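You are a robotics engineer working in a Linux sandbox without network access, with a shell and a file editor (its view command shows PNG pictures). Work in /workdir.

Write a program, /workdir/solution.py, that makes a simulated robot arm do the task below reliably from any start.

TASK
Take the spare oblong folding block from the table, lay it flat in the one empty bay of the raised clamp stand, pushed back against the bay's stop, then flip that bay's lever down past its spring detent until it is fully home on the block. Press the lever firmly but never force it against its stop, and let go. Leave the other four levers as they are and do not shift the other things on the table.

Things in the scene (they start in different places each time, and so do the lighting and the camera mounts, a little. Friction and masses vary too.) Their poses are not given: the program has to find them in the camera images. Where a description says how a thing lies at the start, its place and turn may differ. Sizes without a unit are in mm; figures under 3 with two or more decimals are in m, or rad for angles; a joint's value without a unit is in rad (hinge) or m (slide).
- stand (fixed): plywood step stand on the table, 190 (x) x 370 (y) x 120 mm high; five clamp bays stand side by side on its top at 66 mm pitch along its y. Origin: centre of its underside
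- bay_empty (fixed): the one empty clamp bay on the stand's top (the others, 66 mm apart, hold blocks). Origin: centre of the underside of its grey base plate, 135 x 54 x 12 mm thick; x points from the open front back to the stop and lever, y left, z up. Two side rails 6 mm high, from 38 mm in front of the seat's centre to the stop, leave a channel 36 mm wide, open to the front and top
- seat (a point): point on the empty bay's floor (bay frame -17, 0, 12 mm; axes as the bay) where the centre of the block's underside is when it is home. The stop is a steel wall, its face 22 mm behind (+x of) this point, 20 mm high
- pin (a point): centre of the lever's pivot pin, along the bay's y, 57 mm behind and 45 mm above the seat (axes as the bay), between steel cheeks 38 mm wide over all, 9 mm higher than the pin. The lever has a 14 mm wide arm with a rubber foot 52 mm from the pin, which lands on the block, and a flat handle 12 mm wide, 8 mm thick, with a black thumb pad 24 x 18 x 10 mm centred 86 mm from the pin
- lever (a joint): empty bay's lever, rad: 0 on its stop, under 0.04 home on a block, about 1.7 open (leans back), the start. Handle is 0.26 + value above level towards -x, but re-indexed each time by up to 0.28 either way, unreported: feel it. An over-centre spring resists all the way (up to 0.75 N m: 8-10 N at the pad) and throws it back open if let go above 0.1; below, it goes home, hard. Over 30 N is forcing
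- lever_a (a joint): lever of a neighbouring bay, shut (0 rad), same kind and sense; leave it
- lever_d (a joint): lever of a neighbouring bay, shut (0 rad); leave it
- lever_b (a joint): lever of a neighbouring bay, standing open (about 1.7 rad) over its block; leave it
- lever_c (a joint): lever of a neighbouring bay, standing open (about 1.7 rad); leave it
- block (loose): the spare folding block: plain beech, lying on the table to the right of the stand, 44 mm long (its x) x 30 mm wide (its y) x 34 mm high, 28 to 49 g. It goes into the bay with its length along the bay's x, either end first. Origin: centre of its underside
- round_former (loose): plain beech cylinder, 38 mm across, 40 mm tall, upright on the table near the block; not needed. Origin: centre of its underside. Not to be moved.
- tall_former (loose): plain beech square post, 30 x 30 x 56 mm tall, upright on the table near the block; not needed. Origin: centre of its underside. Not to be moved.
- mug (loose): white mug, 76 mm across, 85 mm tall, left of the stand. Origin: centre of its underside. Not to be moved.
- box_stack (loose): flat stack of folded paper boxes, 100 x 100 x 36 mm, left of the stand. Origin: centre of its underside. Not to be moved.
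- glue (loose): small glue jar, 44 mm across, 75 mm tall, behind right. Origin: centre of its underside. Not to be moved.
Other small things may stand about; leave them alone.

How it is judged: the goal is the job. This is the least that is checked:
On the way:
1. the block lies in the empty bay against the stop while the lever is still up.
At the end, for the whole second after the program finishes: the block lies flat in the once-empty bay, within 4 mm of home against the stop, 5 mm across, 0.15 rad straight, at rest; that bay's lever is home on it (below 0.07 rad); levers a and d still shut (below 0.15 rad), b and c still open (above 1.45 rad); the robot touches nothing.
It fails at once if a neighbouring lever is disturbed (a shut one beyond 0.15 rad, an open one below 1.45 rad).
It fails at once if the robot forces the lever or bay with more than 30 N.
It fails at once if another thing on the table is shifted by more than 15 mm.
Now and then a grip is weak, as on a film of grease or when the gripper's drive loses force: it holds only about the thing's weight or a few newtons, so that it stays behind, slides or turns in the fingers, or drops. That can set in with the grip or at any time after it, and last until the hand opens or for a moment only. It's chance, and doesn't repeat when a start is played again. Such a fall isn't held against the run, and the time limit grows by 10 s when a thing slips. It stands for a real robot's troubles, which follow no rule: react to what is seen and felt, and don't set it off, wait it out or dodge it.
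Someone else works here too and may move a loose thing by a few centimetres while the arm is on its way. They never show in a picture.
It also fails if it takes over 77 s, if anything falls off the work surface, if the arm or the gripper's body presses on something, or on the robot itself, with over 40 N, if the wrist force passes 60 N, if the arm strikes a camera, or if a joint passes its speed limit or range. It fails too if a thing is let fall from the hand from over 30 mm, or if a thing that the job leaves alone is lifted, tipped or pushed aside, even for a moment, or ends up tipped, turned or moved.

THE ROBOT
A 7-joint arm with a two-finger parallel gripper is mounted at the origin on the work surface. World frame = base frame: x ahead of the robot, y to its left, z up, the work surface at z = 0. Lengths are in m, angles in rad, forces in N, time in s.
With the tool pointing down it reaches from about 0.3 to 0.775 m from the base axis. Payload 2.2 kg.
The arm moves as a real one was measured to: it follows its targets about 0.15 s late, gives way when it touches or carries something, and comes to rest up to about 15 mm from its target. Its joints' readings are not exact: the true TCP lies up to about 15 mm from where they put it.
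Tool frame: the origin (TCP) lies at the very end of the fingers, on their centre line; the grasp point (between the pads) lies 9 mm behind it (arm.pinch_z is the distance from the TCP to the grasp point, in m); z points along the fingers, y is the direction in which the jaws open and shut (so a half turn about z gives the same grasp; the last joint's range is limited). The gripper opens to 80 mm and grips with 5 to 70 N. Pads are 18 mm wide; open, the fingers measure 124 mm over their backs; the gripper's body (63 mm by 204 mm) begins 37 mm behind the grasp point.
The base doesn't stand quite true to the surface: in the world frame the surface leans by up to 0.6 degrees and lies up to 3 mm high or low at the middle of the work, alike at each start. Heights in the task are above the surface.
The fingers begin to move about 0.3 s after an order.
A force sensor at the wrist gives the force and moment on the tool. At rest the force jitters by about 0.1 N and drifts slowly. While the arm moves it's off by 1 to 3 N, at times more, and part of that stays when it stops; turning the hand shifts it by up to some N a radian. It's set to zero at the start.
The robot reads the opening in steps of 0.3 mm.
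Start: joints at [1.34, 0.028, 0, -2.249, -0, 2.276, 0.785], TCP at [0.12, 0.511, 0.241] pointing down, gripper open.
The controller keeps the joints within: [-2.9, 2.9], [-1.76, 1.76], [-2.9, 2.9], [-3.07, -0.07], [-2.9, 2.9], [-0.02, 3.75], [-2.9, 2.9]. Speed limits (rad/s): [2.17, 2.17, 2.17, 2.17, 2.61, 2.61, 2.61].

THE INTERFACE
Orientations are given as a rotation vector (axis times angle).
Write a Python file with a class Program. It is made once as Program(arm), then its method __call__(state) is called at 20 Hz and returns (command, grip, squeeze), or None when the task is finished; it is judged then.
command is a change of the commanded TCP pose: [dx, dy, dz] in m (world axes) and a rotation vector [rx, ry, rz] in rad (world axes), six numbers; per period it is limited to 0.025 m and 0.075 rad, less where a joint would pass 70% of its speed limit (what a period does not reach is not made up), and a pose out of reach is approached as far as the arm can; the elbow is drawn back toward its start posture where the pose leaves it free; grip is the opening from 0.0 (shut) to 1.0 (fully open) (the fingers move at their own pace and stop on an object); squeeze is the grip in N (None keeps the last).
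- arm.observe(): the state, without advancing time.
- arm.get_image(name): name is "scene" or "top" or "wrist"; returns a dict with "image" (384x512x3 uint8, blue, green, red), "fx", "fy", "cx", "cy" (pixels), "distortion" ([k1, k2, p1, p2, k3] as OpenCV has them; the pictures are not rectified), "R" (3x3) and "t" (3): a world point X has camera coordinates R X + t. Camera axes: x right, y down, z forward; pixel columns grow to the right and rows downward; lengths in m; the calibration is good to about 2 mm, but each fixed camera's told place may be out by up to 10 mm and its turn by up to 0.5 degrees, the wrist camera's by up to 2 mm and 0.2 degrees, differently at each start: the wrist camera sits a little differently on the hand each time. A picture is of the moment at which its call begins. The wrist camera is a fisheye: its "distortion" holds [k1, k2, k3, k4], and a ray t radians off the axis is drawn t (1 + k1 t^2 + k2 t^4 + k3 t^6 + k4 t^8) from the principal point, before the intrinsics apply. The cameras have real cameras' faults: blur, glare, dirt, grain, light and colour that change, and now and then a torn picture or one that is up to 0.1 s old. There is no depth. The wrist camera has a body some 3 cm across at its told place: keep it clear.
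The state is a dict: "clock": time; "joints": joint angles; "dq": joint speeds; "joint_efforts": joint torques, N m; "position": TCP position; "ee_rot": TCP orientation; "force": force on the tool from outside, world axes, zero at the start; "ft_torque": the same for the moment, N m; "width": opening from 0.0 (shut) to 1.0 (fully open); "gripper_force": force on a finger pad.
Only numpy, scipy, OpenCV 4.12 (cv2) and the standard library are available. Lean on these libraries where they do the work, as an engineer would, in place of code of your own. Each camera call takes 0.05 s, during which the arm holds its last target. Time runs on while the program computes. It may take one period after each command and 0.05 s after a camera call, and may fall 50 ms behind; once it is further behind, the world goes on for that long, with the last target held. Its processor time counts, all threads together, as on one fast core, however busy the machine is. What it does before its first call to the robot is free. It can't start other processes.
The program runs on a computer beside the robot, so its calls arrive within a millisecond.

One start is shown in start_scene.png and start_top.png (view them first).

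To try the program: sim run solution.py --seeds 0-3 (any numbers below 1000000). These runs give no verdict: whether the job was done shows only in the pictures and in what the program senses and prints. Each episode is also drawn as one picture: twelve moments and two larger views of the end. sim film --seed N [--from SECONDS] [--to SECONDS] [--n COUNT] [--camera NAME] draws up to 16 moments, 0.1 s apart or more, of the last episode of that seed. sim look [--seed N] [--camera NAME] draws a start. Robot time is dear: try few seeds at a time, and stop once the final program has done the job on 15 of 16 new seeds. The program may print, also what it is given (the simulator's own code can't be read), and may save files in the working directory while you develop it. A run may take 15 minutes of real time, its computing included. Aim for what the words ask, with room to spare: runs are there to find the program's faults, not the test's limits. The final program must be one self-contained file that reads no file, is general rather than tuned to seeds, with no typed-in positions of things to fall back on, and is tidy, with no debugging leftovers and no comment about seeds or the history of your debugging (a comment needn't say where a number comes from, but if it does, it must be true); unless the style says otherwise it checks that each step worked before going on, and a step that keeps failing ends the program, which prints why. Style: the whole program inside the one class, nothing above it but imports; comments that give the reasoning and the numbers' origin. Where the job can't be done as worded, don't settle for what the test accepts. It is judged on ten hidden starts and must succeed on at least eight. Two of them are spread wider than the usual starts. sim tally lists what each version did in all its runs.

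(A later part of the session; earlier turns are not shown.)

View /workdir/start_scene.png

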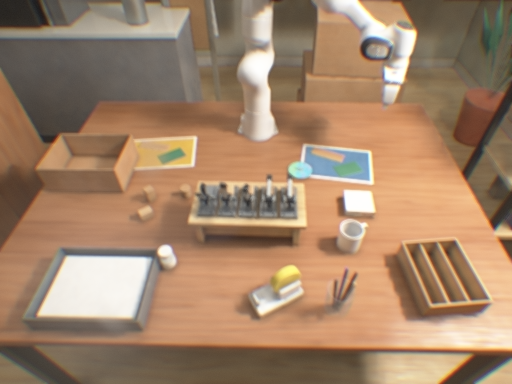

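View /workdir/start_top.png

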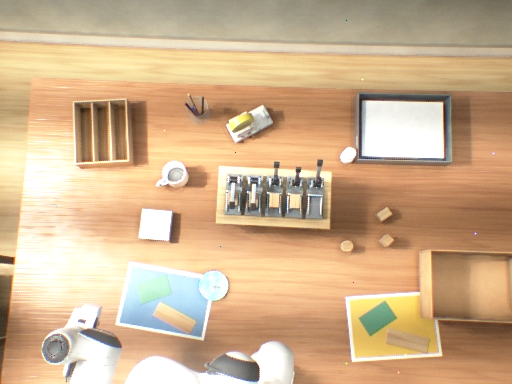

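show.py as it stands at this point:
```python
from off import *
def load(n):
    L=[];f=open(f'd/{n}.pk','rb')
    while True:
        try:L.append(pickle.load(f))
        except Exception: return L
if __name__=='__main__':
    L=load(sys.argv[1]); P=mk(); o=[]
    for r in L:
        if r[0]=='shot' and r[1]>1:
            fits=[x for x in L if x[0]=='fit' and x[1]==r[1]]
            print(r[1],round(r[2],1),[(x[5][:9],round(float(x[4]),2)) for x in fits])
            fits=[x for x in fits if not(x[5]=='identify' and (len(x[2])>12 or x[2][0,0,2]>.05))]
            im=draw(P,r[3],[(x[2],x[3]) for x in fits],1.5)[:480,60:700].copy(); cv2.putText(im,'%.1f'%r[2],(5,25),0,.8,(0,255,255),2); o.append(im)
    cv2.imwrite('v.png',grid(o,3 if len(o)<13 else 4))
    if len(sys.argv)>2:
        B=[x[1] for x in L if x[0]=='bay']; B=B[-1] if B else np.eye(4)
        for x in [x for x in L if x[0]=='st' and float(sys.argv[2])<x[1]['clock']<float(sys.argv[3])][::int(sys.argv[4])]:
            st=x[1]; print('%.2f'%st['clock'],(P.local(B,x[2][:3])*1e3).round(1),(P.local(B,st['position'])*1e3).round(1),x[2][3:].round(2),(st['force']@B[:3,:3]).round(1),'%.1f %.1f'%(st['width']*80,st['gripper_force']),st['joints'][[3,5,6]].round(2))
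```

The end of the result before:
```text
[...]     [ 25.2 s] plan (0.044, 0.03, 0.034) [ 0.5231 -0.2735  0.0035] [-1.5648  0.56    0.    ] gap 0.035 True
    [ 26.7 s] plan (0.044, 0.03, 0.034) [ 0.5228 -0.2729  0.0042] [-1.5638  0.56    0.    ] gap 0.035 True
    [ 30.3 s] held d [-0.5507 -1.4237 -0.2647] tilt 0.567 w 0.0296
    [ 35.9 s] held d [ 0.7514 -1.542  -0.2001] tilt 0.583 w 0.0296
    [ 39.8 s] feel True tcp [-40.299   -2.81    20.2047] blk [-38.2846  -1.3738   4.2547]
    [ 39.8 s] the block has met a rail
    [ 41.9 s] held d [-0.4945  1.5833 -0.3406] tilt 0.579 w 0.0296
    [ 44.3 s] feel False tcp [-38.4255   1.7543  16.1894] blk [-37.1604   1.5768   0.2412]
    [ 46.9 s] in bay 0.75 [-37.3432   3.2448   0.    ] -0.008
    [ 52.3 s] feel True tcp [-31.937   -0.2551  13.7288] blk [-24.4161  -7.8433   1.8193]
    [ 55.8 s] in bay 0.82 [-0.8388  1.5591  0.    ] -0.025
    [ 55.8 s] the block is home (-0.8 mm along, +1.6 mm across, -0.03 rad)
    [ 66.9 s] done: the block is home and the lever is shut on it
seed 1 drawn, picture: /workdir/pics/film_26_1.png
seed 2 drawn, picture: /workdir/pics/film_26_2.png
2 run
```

```bash
cd /workdir; python3 show.py L620_137 40 47 2|tail -72; python3 show.py L461_128 35.5 45 3 | tail -62;python3 show.py L461_128 63.5 65.5 1 | tail -40
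```

View /workdir/v.png

View /workdir/pics/film_26_1.png

```text
10 36.4 [('measure_s', 0.61), ('block_in_', 0.81)]
11 48.2 []
40.02 [147.4  -0.  106. ] [149.6   0.7 107.3] [0.12 0.11 0.  ] [-0.3 -0.2  0.1] 0.3 0.0 [-1.03  1.97  0.82]
40.12 [144.9   0.  105.9] [148.3   0.5 106.8] [0.12 0.1  0.  ] [-0.6  0.2  0.1] 0.3 0.0 [-1.04  1.97  0.82]
40.23 [139.9  -0.  105.7] [146.9   0.2 106.2] [0.12 0.08 0.  ] [-0.3  0.4  0.1] 0.3 0.0 [-1.04  1.97  0.82]
40.33 [134.9   0.  105.4] [144.7   0.1 105.4] [0.12 0.05 0.  ] [-0.   0.2  0. ] 0.3 0.0 [-1.05  1.97  0.82]
40.42 [129.9   0.  105.2] [140.4   0.1 104.7] [0.12 0.03 0.  ] [ 0.3 -0.1  0.2] 0.3 0.0 [-1.06  1.95  0.82]
40.52 [125.7  -0.  107.1] [134.3   0.3 104.7] [0.12 0.02 0.  ] [-0.4  0.2 -0.5] 0.3 0.0 [-1.06  1.92  0.82]
40.62 [122.   -0.  110.3] [129.1   0.3 105.1] [0.12 0.   0.  ] [-0.5 -0.1 -0.4] 0.3 0.0 [-1.06  1.9   0.82]
40.73 [118.1   0.  113.4] [125.5   0.2 106.7] [0.12 0.   0.  ] [-0.2 -0.3 -0.6] 0.3 0.0 [-1.06  1.88  0.82]
40.83 [114.1  -0.  116.3] [121.6   0.1 109.7] [0.12 0.   0.  ] [-0.1  0.3  0.3] 0.3 0.0 [-1.06  1.86  0.82]
40.92 [109.8   0.  119. ] [119.2  -0.  113.6] [0.12 0.   0.  ] [-0.3  0.2  0.6] 0.3 0.0 [-1.07  1.85  0.82]
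41.02 [105.5  -0.  121.4] [116.1  -0.2 116.8] [0.12 0.   0.  ] [-0.   0.5  0.3] 0.3 0.0 [-1.08  1.85  0.82]
41.12 [101.    0.  123.6] [111.6  -0.2 119.5] [0.12 0.   0.  ] [0.5 0.  0.5] 0.3 0.0 [-1.11  1.85  0.82]
41.23 [ 96.3  -0.  125.5] [106.3  -0.3 122.1] [0.12 0.   0.  ] [-0.1 -0.3  0. ] 0.3 0.0 [-1.14  1.85  0.82]
41.33 [ 91.6   0.  127.1] [100.3  -0.4 124.6] [0.12 0.   0.  ] [-0.1  0.2  0.5] 0.3 0.0 [-1.16  1.85  0.82]
41.42 [ 86.8  -0.  128.4] [ 94.   -0.5 126.8] [0.12 0.   0.  ] [-0.4  0.   0.9] 0.3 0.0 [-1.2   1.85  0.82]
41.52 [ 81.9  -0.  129.5] [ 88.9  -0.6 128.3] [0.12 0.   0.  ] [ 1.2 -0.2 -0.3] 0.3 0.8 [-1.23  1.86  0.82]
41.62 [ 77.   -0.  130.3] [ 85.1  -0.7 129.1] [0.12 0.   0.  ] [ 1.6 -0.3 -0.9] 0.3 1.0 [-1.26  1.87  0.83]
41.73 [ 72.   -0.  130.8] [ 81.3  -0.7 129.8] [0.12 0.   0.  ] [ 1.9  0.1 -0.4] 0.3 1.2 [-1.29  1.89  0.83]
41.83 [ 67.  -0. 131.] [ 77.1  -0.8 130.4] [0.12 0.   0.  ] [ 2.5 -0.4 -0.7] 0.3 1.4 [-1.33  1.91  0.83]
41.92 [ 62.   -0.  130.9] [ 72.7  -0.8 130.8] [0.12 0.   0.  ] [ 3.  -0.1 -0.3] 0.3 1.6 [-1.36  1.92  0.83]
42.02 [ 57.   -0.  130.5] [ 68.3  -0.9 131. ] [0.12 0.   0.  ] [ 3.6 -0.2 -0.7] 0.3 2.0 [-1.39  1.94  0.83]
42.12 [ 52.1  -0.  129.9] [ 63.9  -0.9 131.1] [0.12 0.   0.  ] [ 3.8 -0.6 -0.4] 0.3 2.2 [-1.42  1.96  0.83]
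42.23 [ 47.2  -0.  129.2] [ 59.4  -0.9 130.8] [0.12 0.04 0.  ] [ 4.5 -0.8 -0.1] 0.3 2.5 [-1.46  1.97  0.83]
42.33 [ 42.3  -0.  128.4] [ 55.5  -0.9 130.5] [0.12 0.08 0.  ] [ 5.4 -0.6  0.7] 0.3 2.6 [-1.49  2.    0.84]
42.42 [ 37.5  -0.  127.2] [ 53.3  -0.9 130.3] [0.12 0.12 0.  ] [ 5.2 -0.4  1.2] 0.3 2.7 [-1.54  2.05  0.84]
42.52 [ 32.8  -0.  125.8] [ 49.9  -0.8 130. ] [0.12 0.16 0.  ] [ 6.4 -0.3  1.6] 0.3 3.0 [-1.6   2.11  0.84]
42.62 [ 28.2   0.  124.1] [ 45.2  -0.7 129.3] [0.12 0.2  0.  ] [ 6.4 -0.8  1.6] 0.3 3.3 [-1.67  2.19  0.85]
42.73 [ 23.6   0.  122.1] [ 40.   -0.6 128.1] [0.12 0.24 0.  ] [ 6.8 -0.3  2.7] 0.3 3.6 [-1.75  2.27  0.85]
42.83 [ 19.3   0.  119.9] [ 34.6  -0.5 126.6] [0.12 0.28 0.  ] [ 7.4 -0.2  1.8] 0.3 3.8 [-1.82  2.34  0.86]
42.92 [ 15.1  -0.  117.5] [ 29.5  -0.3 124.8] [0.12 0.32 0.  ] [ 7.5 -0.4  1.7] 0.3 4.0 [-1.88  2.42  0.86]
43.02 [ 11.4   0.  115. ] [ 24.5  -0.1 122.7] [0.12 0.36 0.  ] [ 7.9 -0.5  2.4] 0.3 4.2 [-1.94  2.5   0.87]
43.12 [  8.    0.  112.6] [ 19.6   0.1 120.3] [0.12 0.39 0.  ] [7.2 0.6 2.3] 0.3 4.3 [-2.    2.58  0.88]
43.23 [  5.   -0.  110.1] [ 15.1   0.3 117.7] [0.12 0.42 0.  ] [7.9 0.4 2. ] 0.3 4.3 [-2.05  2.65  0.89]
43.33 [  2.4  -0.  107.8] [ 10.9   0.5 115. ] [0.12 0.45 0.  ] [ 8.7 -0.1  1.8] 0.3 4.2 [-2.1   2.71  0.9 ]
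43.42 [ -0.    0.  105.5] [  7.3   0.7 112.2] [0.12 0.48 0.  ] [ 8.8 -0.1  2.1] 0.3 4.2 [-2.14  2.78  0.91]
43.52 [ -2.2  -0.  103.3] [  4.    0.7 109.6] [0.12 0.51 0.  ] [8.6 0.9 1.9] 0.3 4.0 [-2.17  2.83  0.93]
43.62 [ -4.1  -0.  101.1] [  1.1   0.8 107. ] [0.12 0.53 0.  ] [9.7 0.5 1.9] 0.3 3.9 [-2.2   2.88  0.95]
43.73 [-5.8  0.  99.1] [ -1.4   0.9 104.5] [0.12 0.55 0.  ] [9.3 0.7 1.5] 0.3 3.7 [-2.23  2.93  0.97]
43.83 [-7.2  0.  97.1] [ -3.8   1.  102.1] [0.12 0.56 0.  ] [9.9 1.2 1.2] 0.3 3.5 [-2.25  2.98  0.99]
43.92 [-8.6  0.  94.9] [-6.   1.  99.7] [0.12 0.56 0.  ] [8.4 1.1 1.9] 0.3 3.3 [-2.27  3.02  1.01]
44.02 [-9.8 -0.  92.8] [-8.5  1.  97.1] [0.12 0.56 0.  ] [8.  1.3 1.9] 0.3 3.0 [-2.28  3.04  1.03]
44.12 [-11.1  -0.   90.6] [-10.6   0.8  95.2] [0.12 0.56 0.  ] [7.  1.2 2.1] 0.3 2.8 [-2.29  3.04  1.03]
44.23 [-12.2  -0.   88.4] [-12.5   0.5  93.7] [0.12 0.56 0.  ] [6.  1.1 2.3] 0.3 2.6 [-2.3   3.05  1.03]
44.33 [-13.3   0.   86.2] [-14.3   0.4  91.7] [0.12 0.56 0.  ] [5.8 1.4 2.1] 0.3 2.4 [-2.3   3.05  1.03]
44.42 [-14.3  -0.   83.9] [-16.2   0.2  89.5] [0.12 0.56 0.  ] [4.8 1.3 2.2] 0.3 2.1 [-2.31  3.05  1.03]
44.52 [-15.3   0.   81.6] [-18.2  -0.1  87.1] [0.12 0.56 0.  ] [4.1 1.2 2.1] 0.3 1.9 [-2.32  3.06  1.03]
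44.62 [-16.2   0.   79.2] [-20.2  -0.4  84.8] [0.12 0.56 0.  ] [3.6 1.1 2.1] 0.3 1.6 [-2.32  3.06  1.03]
44.73 [-17.   -0.   76.9] [-22.1  -0.7  82.6] [0.12 0.56 0.  ] [2.4 1.  1.4] 0.3 1.3 [-2.33  3.06  1.03]
44.83 [-17.8   0.   74.5] [-23.7  -1.   80.4] [0.12 0.56 0.  ] [2.  0.7 1.3] 0.3 1.0 [-2.33  3.07  1.03]
44.92 [-18.4  -0.   72.1] [-24.6  -1.   77.7] [0.12 0.56 0.  ] [0.5 0.6 1.2] 0.3 0.8 [-2.34  3.08  1.03]
45.02 [-19.    0.   69.7] [-25.3  -0.9  74.1] [0.12 0.56 0.  ] [-0.9  0.5  0.8] 0.3 0.5 [-2.34  3.08  1.03]
45.12 [-19.6  -0.   67.2] [-25.5  -1.1  70.3] [0.12 0.56 0.  ] [-0.7  0.4  0.3] 0.3 0.0 [-2.34  3.09  1.03]
45.23 [-20.1   0.   64.8] [-25.1  -1.5  66.8] [0.12 0.56 0.  ] [-0.6 -0.3 -0.3] 0.3 0.0 [-2.34  3.1   1.03]
45.33 [-20.5  -0.   62.3] [-24.4  -1.5  64.1] [0.12 0.56 0.  ] [-2.7 -0.3  2.2] 0.3 1.4 [-2.34  3.11  1.04]
45.42 [-20.8  -0.   59.8] [-23.6  -1.3  64.1] [0.12 0.56 0.  ] [-1.9 -0.4  2.3] 0.3 0.9 [-2.34  3.12  1.04]
45.52 [-21.    0.   57.3] [-23.2  -1.2  63.8] [0.12 0.56 0.  ] [-3.7 -0.7  4.2] 0.3 1.9 [-2.34  3.13  1.04]
45.62 [-21.2  -0.   54.8] [-22.9  -1.1  63.5] [0.12 0.56 0.  ] [-5.6 -1.2  6.5] 0.3 2.8 [-2.34  3.13  1.04]
45.73 [-21.3   0.   52.3] [-22.8  -1.   63.2] [0.12 0.56 0.  ] [-8.1 -1.5  9.3] 0.3 4.1 [-2.34  3.13  1.04]
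45.83 [-21.4   0.   50.2] [-22.9  -1.   62.9] [0.12 0.56 0.  ] [-8.9 -1.6 11.9] 0.3 5.3 [-2.34  3.14  1.04]
45.92 [-21.4   0.   49.6] [-22.9  -0.9  62.5] [0.12 0.56 0.  ] [-10.8  -1.8  15.5] 0.3 6.9 [-2.34  3.15  1.04]
46.02 [-21.4  -0.   49.2] [-23.   -0.9  62.3] [0.12 0.56 0.  ] [-12.4  -2.1  18.3] 0.3 8.3 [-2.35  3.15  1.04]
46.12 [-23.   -0.9  62.4] [-23.   -0.8  62. ] [0.12 0.56 0.  ] [-14.   -2.2  21.2] 0.3 9.6 [-2.35  3.16  1.04]
46.23 [-23.   -0.9  64.2] [-22.8  -0.8  62.7] [0.12 0.56 0.  ] [-10.2  -1.9  13.7] 0.3 5.8 [-2.35  3.16  1.04]
46.33 [-23.   -0.9  67.9] [-22.7  -0.9  62.8] [0.12 0.56 0.  ] [-9.9 -1.  12.7] 0.3 5.6 [-2.35  3.16  1.04]
46.42 [-23.   -0.9  74.1] [-22.6  -1.   63. ] [0.12 0.56 0.  ] [-10.   -0.6  11.5] 0.3 5.1 [-2.35  3.16  1.04]
46.52 [-23.   -0.9  83. ] [-22.   -0.9  63.8] [0.12 0.56 0.  ] [-3.7 -0.6  4. ] 0.3 1.6 [-2.35  3.16  1.04]
46.62 [-23.8  -0.8  95.1] [-20.5  -0.4  65.1] [0.12 0.55 0.  ] [-1.1 -0.3 -0.4] 0.3 0.0 [-2.34  3.15  1.04]
46.73 [-27.9  -0.7 108.5] [-16.9   0.7  69.5] [0.12 0.52 0.  ] [-0.6 -0.3 -1.2] 0.3 0.0 [-2.33  3.13  1.04]
46.83 [-33.1  -0.4 120.4] [-13.9   1.7  78.6] [0.12 0.48 0.  ] [-0.   0.1 -1.4] 0.3 0.0 [-2.31  3.1   1.04]
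46.92 [-37.8  -0.2 129.9] [-14.7   2.5  91.9] [0.12 0.44 0.  ] [-0.8  0.9 -0.1] 0.3 0.0 [-2.3   3.02  1.02]
14 55.8 [('measure_s', 0.57), ('block_in_', 0.82)]
15 66.9 []
35.52 [-38.7   0.1  39.4] [-36.2   3.   36.9] [0.08 0.57 0.  ] [-0.7  0.2 -0.4] 29.6 34.9 [-2.65  3.07  2.63]
35.67 [-38.7   0.1  39.4] [-35.9   5.4  37.8] [0.08 0.57 0.  ] [-0.1  0.3 -0.4] 29.6 34.9 [-2.65  3.07  2.62]
36.08 [-38.7  -0.1  38.5] [-37.8   3.4  37.5] [0.08 0.57 0.  ] [-0.3  0.  -0.6] 29.6 34.9 [-2.67  3.07  2.58]
36.23 [-39.  -1.  34.] [-38.2   3.2  37.8] [0.08 0.57 0.  ] [-0.1  0.1 -0.4] 29.6 34.9 [-2.67  3.07  2.58]
36.38 [-39.5  -2.3  27.9] [-40.3   1.   35.9] [0.08 0.58 0.  ] [-0.1  0.3 -0.3] 29.6 34.9 [-2.67  3.07  2.59]
36.53 [-39.6  -2.8  25.5] [-43.9  -3.8  32.3] [0.08 0.58 0.  ] [-0.1 -0.3 -0.1] 29.6 34.9 [-2.67  3.05  2.67]
36.68 [-39.6  -2.8  25.5] [-46.4  -6.   29.2] [0.08 0.58 0.  ] [-0.8 -0.3 -0.7] 29.6 34.9 [-2.67  3.04  2.74]
36.83 [-39.6  -2.8  25.5] [-44.6  -5.4  28.8] [0.08 0.58 0.  ] [-0.1  0.  -0.6] 29.6 34.9 [-2.66  3.03  2.77]
36.98 [-39.6  -2.8  25.5] [-41.   -3.9  28.2] [0.08 0.58 0.  ] [-0.2  0.2 -0.4] 29.6 34.9 [-2.65  3.02  2.79]
37.13 [-39.6  -2.8  25.5] [-38.6  -2.8  26. ] [0.08 0.58 0.  ] [ 0.3 -0.1 -0.5] 29.6 34.9 [-2.64  3.02  2.81]
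37.28 [-39.6  -2.8  25.5] [-37.7  -2.5  23.8] [0.08 0.58 0.  ] [ 0.1 -0.2 -0.5] 29.6 34.9 [-2.63  3.02  2.81]
37.43 [-39.6  -2.8  25.5] [-37.7  -2.3  23.2] [0.08 0.58 0.  ] [-0.3  0.  -0.3] 29.6 34.9 [-2.63  3.02  2.81]
37.58 [-39.6  -2.8  25.5] [-37.8  -1.9  23.2] [0.08 0.58 0.  ] [-0.2 -0.1 -0.3] 29.6 34.9 [-2.63  3.02  2.81]
37.73 [-39.6  -2.8  25.5] [-37.8  -1.8  23.3] [0.08 0.58 0.  ] [-0.3 -0.1 -0.4] 29.6 34.9 [-2.63  3.02  2.81]
37.88 [-39.6  -2.8  25.5] [-37.8  -1.9  23.3] [0.08 0.58 0.  ] [-0.2 -0.2 -0.3] 29.6 34.9 [-2.63  3.02  2.81]
38.03 [-39.6  -2.8  25.5] [-37.7  -1.9  23.4] [0.08 0.58 0.  ] [-0.3 -0.2 -0.4] 29.6 34.9 [-2.63  3.02  2.81]
38.18 [-39.6  -2.8  25.5] [-37.4  -1.8  24.2] [0.08 0.58 0.  ] [-0.2 -0.1 -0.5] 29.6 34.9 [-2.63  3.02  2.81]
38.33 [-39.6  -2.8  25.5] [-37.2  -1.7  25.5] [0.08 0.58 0.  ] [-0.2 -0.  -0.3] 29.6 34.9 [-2.63  3.02  2.81]
38.48 [-39.6  -2.8  23.3] [-38.3  -2.1  25.9] [0.08 0.58 0.  ] [-0.1 -0.  -0.8] 29.6 34.9 [-2.64  3.02  2.81]
38.63 [-39.6  -2.8  21. ] [-40.1  -2.7  25. ] [0.08 0.58 0.  ] [-0.   0.1 -0.6] 29.6 34.9 [-2.64  3.02  2.81]
38.78 [-39.6  -2.8  18.8] [-41.5  -3.6  23.9] [0.08 0.58 0.  ] [-0.2  0.  -0.7] 29.6 34.9 [-2.64  3.02  2.81]
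38.93 [-39.6  -2.8  16.5] [-42.3  -4.3  23.3] [0.08 0.58 0.  ] [-0.1 -0.3 -0.3] 29.6 34.9 [-2.64  3.02  2.82]
39.08 [-39.6  -2.8  14.3] [-43.4  -5.   21.7] [0.08 0.58 0.  ] [-0.3  0.1 -0.7] 29.6 34.9 [-2.64  3.02  2.85]
39.23 [-39.6  -2.8  12. ] [-43.6  -6.4  19.7] [0.08 0.58 0.  ] [-0.1 -0.3 -0.5] 29.6 34.9 [-2.64  3.02  2.85]
39.38 [-39.6  -2.8   9.8] [-43.3  -6.1  19.1] [0.08 0.58 0.  ] [-0.5 -0.4  0.8] 29.6 34.9 [-2.64  3.01  2.85]
39.53 [-39.6  -2.8   7.5] [-42.5  -5.   18.8] [0.08 0.58 0.  ] [-0.6  0.   0.9] 29.6 34.9 [-2.64  3.    2.85]
39.68 [-39.6  -2.8   7.5] [-41.1  -4.4  18.3] [0.08 0.58 0.  ] [-1.  -0.3  1.6] 29.6 34.9 [-2.64  2.99  2.85]
39.83 [-40.5  -4.2  18.8] [-39.2  -4.   17.7] [0.08 0.58 0.  ] [-0.3 -0.2 -0.5] 29.6 34.9 [-2.63  2.98  2.85]
39.98 [-40.3  -3.8  23. ] [-35.3  -1.2  22. ] [0.08 0.58 0.  ] [-0.2  0.3 -0.5] 29.6 34.9 [-2.63  2.95  2.85]
40.13 [-39.9  -3.2  29.6] [-34.7  -0.7  26.1] [0.08 0.58 0.  ] [-0.1 -0.6 -0.6] 29.6 34.9 [-2.64  2.93  2.81]
40.28 [-39.6  -2.9  33.1] [-35.9  -1.1  29.4] [0.08 0.58 0.  ] [-0.1  0.1 -0.8] 29.6 34.9 [-2.65  2.92  2.75]
40.43 [-39.6  -2.8  33.5] [-37.7  -2.1  33.3] [0.08 0.58 0.  ] [-0.1  0.3 -0.3] 29.6 34.9 [-2.67  2.91  2.69]
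40.58 [-39.6  -2.8  33.5] [-40.2  -3.1  35.4] [0.08 0.58 0.  ] [-0.3 -0.3 -0.6] 29.6 34.9 [-2.68  2.91  2.66]
40.73 [-39.6  -2.8  33.5] [-41.8  -3.6  35.8] [0.08 0.58 0.  ] [-0.2 -0.1 -0.4] 29.6 34.9 [-2.68  2.91  2.66]
40.88 [-39.6  -2.8  33.5] [-42.1  -3.2  36.9] [0.08 0.58 0.  ] [-0.2 -0.  -0.5] 29.6 34.9 [-2.69  2.91  2.65]
41.03 [-39.6  -2.8  33.5] [-41.8  -4.3  36.5] [0.08 0.58 0.  ] [-0.4 -0.2 -0.4] 29.6 34.9 [-2.69  2.91  2.65]
41.18 [-39.6  -2.8  33.5] [-42.   -5.8  34.3] [0.08 0.58 0.  ] [-0.4  0.  -0.5] 29.6 34.9 [-2.69  2.91  2.65]
41.33 [-39.6  -2.8  33.5] [-42.2  -5.8  32.7] [0.08 0.58 0.  ] [-0.3  0.1 -0.6] 29.6 34.9 [-2.68  2.91  2.65]
41.48 [-39.6  -2.8  33.5] [-40.7  -4.7  32.9] [0.08 0.58 0.  ] [-0.1 -0.1 -0.7] 29.6 34.9 [-2.68  2.93  2.65]
41.63 [-39.6  -2.8  33.5] [-39.2  -3.7  33.3] [0.08 0.58 0.  ] [ 0.1 -0.3 -0.6] 29.6 34.9 [-2.67  2.95  2.65]
42.06 [-39.6  -2.3  32.3] [-39.1  -2.7  32.8] [0.08 0.58 0.  ] [-0.4 -0.  -0.5] 29.6 34.9 [-2.67  2.96  2.66]
42.21 [-39.3   0.2  26.8] [-39.2  -2.4  32.8] [0.08 0.58 0.  ] [-0.  -0.3 -0.3] 29.6 34.9 [-2.67  2.96  2.67]
42.36 [-39.2   1.   25. ] [-40.4  -0.8  30.4] [0.08 0.58 0.  ] [-0.  -0.4  0.1] 29.6 34.9 [-2.66  2.97  2.7 ]
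42.51 [-39.2   1.   25. ] [-40.6   0.7  26.1] [0.08 0.58 0.  ] [-0.2 -0.1 -0.6] 29.6 34.9 [-2.66  2.97  2.73]
42.66 [-39.2   1.   25. ] [-38.9   1.   23.8] [0.08 0.58 0.  ] [-0.2 -0.5 -0.7] 29.6 34.9 [-2.65  2.98  2.75]
42.81 [-39.2   1.   24.2] [-37.9   1.2  23.4] [0.08 0.58 0.  ] [-0.3 -0.1 -0.6] 29.6 34.9 [-2.64  2.98  2.76]
42.96 [-39.2   1.   22. ] [-38.    1.3  23.4] [0.08 0.58 0.  ] [-0.3 -0.3 -0.4] 29.6 34.9 [-2.64  2.99  2.76]
43.11 [-39.2   1.   19.7] [-38.8   1.1  22.9] [0.08 0.58 0.  ] [-0.6 -0.1 -0.2] 29.6 34.9 [-2.64  2.99  2.78]
43.26 [-39.2   1.   17.5] [-39.9   0.7  21.6] [0.08 0.58 0.  ] [-0.2  0.  -0.4] 29.6 34.9 [-2.64  2.99  2.8 ]
43.41 [-39.2   1.   15.2] [-40.2   0.3  19.6] [0.08 0.58 0.  ] [ 0.1  0.1 -0.4] 29.6 34.9 [-2.64  2.99  2.83]
43.56 [-39.2   1.   13. ] [-39.7  -0.1  17.2] [0.08 0.58 0.  ] [-0.3 -0.2 -0.3] 29.6 34.9 [-2.63  3.    2.85]
43.71 [-39.2   1.   10.7] [-38.9   0.6  15.4] [0.08 0.58 0.  ] [-0.2 -0.1 -0.1] 29.6 34.9 [-2.62  3.    2.85]
43.86 [-39.2   1.    8.5] [-38.9   2.8  14. ] [0.08 0.58 0.  ] [-0.3 -0.2 -0.5] 29.6 34.9 [-2.62  3.    2.86]
44.01 [-39.2   1.    7. ] [-38.6   2.9  13. ] [0.08 0.58 0.  ] [-0.9 -1.7  1.2] 29.6 34.9 [-2.62  3.    2.86]
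44.16 [-39.2   1.    7. ] [-38.4   2.7  13.1] [0.08 0.58 0.  ] [-0.9 -0.5  1.4] 29.6 34.9 [-2.62  3.    2.86]
44.31 [-39.2   1.    7. ] [-38.4   2.6  13.2] [0.08 0.58 0.  ] [-0.9 -0.4  1.9] 29.6 34.9 [-2.62  3.01  2.86]
44.46 [-39.2   1.    7. ] [-38.3   2.6  13.3] [0.08 0.58 0.  ] [-0.7 -0.   2. ] 29.6 34.9 [-2.62  3.01  2.86]
44.61 [-39.2   1.    7. ] [-38.2   2.5  13.3] [0.08 0.58 0.  ] [-1.  -0.5  2.7] 29.6 34.9 [-2.62  3.01  2.86]
44.76 [-39.2   1.    7. ] [-38.4   2.2  12.7] [0.08 0.58 0.  ] [-0.2 -0.1  0.1] 40.4 0.0 [-2.62  3.01  2.86]
44.91 [-39.2   1.    7. ] [-38.6   2.1  12.2] [0.08 0.58 0.  ] [-0.4 -0.2 -0. ] 45.8 0.0 [-2.62  3.01  2.86]
63.54 [-18.7  -0.   70.9] [-23.6  -2.2  73.3] [0.08 0.56 0.  ] [1.9 1.7 1.4] 0.3 0.8 [-2.76  3.1   1.97]
63.59 [-19.    0.   69.7] [-24.5  -2.7  71.1] [0.08 0.56 0.  ] [0.9 1.5 1.1] 0.3 0.6 [-2.76  3.1   1.98]
63.64 [-19.3  -0.   68.4] [-25.3  -3.4  68.9] [0.08 0.56 0.  ] [0.6 0.5 0.7] 0.3 0.3 [-2.76  3.1   2.  ]
63.69 [-19.6   0.   67.2] [-26.1  -4.2  66.9] [0.08 0.56 0.  ] [-0.   0.2  0.3] 0.3 0.1 [-2.76  3.11  2.01]
63.74 [-19.8  -0.   66. ] [-26.6  -4.9  65.1] [0.08 0.56 0.  ] [-0.3 -0.1 -0.4] 0.3 0.0 [-2.76  3.11  2.02]
63.79 [-20.1   0.   64.8] [-26.7  -5.3  63.8] [0.08 0.56 0.  ] [-0.5 -0.1 -0.4] 0.3 0.0 [-2.75  3.11  2.04]
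63.84 [-20.3   0.   63.5] [-26.4  -5.2  63. ] [0.08 0.56 0.  ] [-0.4 -0.  -0.2] 0.3 0.0 [-2.75  3.11  2.06]
63.89 [-20.5  -0.   62.3] [-25.7  -4.8  62.6] [0.08 0.56 0.  ] [-0.3  0.2 -0.1] 0.3 0.0 [-2.74  3.11  2.08]
63.94 [-20.6   0.   61.1] [-24.8  -4.2  62.2] [0.08 0.56 0.  ] [-0.2  0.  -0.2] 0.3 0.0 [-2.74  3.11  2.1 ]
63.99 [-20.8   0.   59.8] [-24.   -3.5  61.9] [0.08 0.56 0.  ] [-0.3 -0.   0.1] 0.3 0.0 [-2.73  3.11  2.12]
64.04 [-20.9   0.   58.6] [-23.2  -2.9  61.5] [0.08 0.56 0.  ] [-0.2 -0.4 -0.2] 0.3 0.0 [-2.73  3.11  2.14]
64.09 [-21.   -0.   57.3] [-22.6  -2.2  60.9] [0.08 0.56 0.  ] [-0.4 -0.2  0.1] 0.3 0.0 [-2.72  3.11  2.16]
64.14 [-21.1   0.   56.1] [-22.2  -1.7  60.2] [0.08 0.56 0.  ] [-1.5 -0.8  1.6] 0.3 0.8 [-2.71  3.11  2.18]
64.19 [-21.2   0.   54.8] [-21.8  -1.6  59.6] [0.08 0.56 0.  ] [-5.9 -1.9  6.4] 0.3 3.0 [-2.71  3.11  2.21]
64.24 [-21.3  -0.   53.6] [-21.8  -1.6  59.3] [0.08 0.56 0.  ] [-7.8 -2.5  9.1] 0.3 4.3 [-2.7   3.12  2.23]
64.29 [-21.3   0.   52.3] [-21.8  -1.8  59.4] [0.08 0.56 0.  ] [-6.8 -2.2  8.7] 0.3 4.1 [-2.7   3.12  2.25]
64.34 [-21.4   0.   51.1] [-21.9  -1.8  59.4] [0.08 0.56 0.  ] [-6.2 -2.2  8.3] 0.3 4.0 [-2.7   3.12  2.28]
64.39 [-21.4  -0.   49.8] [-21.9  -1.6  59.4] [0.08 0.56 0.  ] [-6.2 -3.6  9.3] 0.3 4.3 [-2.69  3.12  2.3 ]
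64.44 [-21.4   0.   48.8] [-21.9  -1.5  59.2] [0.08 0.56 0.  ] [-7.4 -4.5 11.3] 0.3 5.3 [-2.69  3.12  2.32]
64.49 [-21.4  -0.   48.4] [-21.8  -1.4  59. ] [0.08 0.56 0.  ] [-8.9 -5.3 13.8] 0.3 6.5 [-2.69  3.12  2.34]
64.54 [-21.4   0.   48.2] [-21.7  -1.5  58.8] [0.08 0.56 0.  ] [-10.9  -5.4  16.1] 0.3 7.5 [-2.68  3.12  2.36]
64.59 [-21.4   0.   48. ] [-21.6  -1.8  58.7] [0.08 0.56 0.  ] [-13.   -4.8  18.6] 0.3 8.7 [-2.68  3.12  2.38]
64.64 [-21.5  -1.8  58.5] [-21.5  -1.8  58.5] [0.08 0.56 0.  ] [-14.7  -5.   20.7] 0.3 9.7 [-2.68  3.12  2.39]
64.69 [-21.5  -1.8  58.7] [-21.5  -1.7  58.5] [0.08 0.56 0.  ] [-15.2  -5.6  21.5] 0.3 10.1 [-2.67  3.12  2.4 ]
64.74 [-21.5  -1.8  59.4] [-21.5  -1.7  58.5] [0.08 0.56 0.  ] [-15.3  -5.8  21.5] 0.3 10.0 [-2.67  3.12  2.4 ]
64.79 [-21.5  -1.8  60.5] [-21.1  -1.5  58.9] [0.08 0.56 0.  ] [-14.5  -6.2  16.2] 0.3 7.4 [-2.67  3.12  2.4 ]
64.84 [-21.5  -1.8  62.1] [-20.4  -0.9  59.3] [0.08 0.56 0.  ] [-7.6 -4.5  9.4] 0.3 4.3 [-2.68  3.12  2.38]
64.89 [-21.5  -1.8  64.3] [-19.2  -0.2  59.5] [0.08 0.56 0.  ] [-4.3 -3.2  6. ] 0.3 2.6 [-2.68  3.12  2.36]
64.94 [-21.5  -1.8  67. ] [-17.9   0.9  59.3] [0.08 0.56 0.  ] [-5.4 -3.2  6.7] 0.3 3.1 [-2.68  3.12  2.32]
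64.99 [-21.5  -1.8  70.3] [-16.8   1.6  59. ] [0.08 0.56 0.  ] [-7.5 -3.7  8.9] 0.3 4.3 [-2.68  3.12  2.27]
65.04 [-21.5  -1.8  74.4] [-16.1   2.   58.9] [0.08 0.56 0.  ] [-7.1 -3.8  8.4] 0.3 4.0 [-2.69  3.12  2.23]
65.09 [-21.5  -1.8  79.3] [-15.6   2.5  59.3] [0.08 0.56 0.  ] [-2.9 -2.9  3.8] 0.3 2.0 [-2.69  3.12  2.17]
65.14 [-21.6  -1.8  85.1] [-15.    3.4  59.9] [0.08 0.56 0.  ] [-0.8 -0.8 -0.2] 0.3 0.2 [-2.7   3.12  2.12]
65.19 [-22.3  -1.7  91.6] [-14.4   4.9  60.7] [0.08 0.55 0.  ] [-1.   0.3 -0.7] 0.3 0.0 [-2.7   3.12  2.06]
65.24 [-23.9  -1.6  98.5] [-13.6   6.5  62.1] [0.08 0.54 0.  ] [-0.9  0.2 -0.6] 0.3 0.0 [-2.71  3.12  2.  ]
65.29 [-26.2  -1.4 105.5] [-12.6   7.5  64.4] [0.08 0.52 0.  ] [-0.4  0.3 -1.2] 0.3 0.0 [-2.72  3.11  1.93]
65.34 [-28.8  -1.1 112.1] [-11.2   7.7  68.2] [0.08 0.5  0.  ] [-1.  -0.  -1.1] 0.3 0.0 [-2.72  3.1   1.86]
65.39 [-31.3  -0.9 118.2] [-10.    7.2  73.2] [0.08 0.48 0.  ] [-0.5 -0.7 -0.9] 0.3 0.0 [-2.73  3.08  1.79]
65.44 [-33.8  -0.7 123.7] [-9.4  6.6 79.2] [0.08 0.46 0.  ] [-0.  -0.9 -1. ] 0.3 0.0 [-2.73  3.06  1.71]
65.49 [-36.   -0.5 128.5] [-9.9  6.2 86.3] [0.08 0.44 0.  ] [ 0.3 -0.2 -1.3] 0.3 0.0 [-2.73  3.02  1.64]
```

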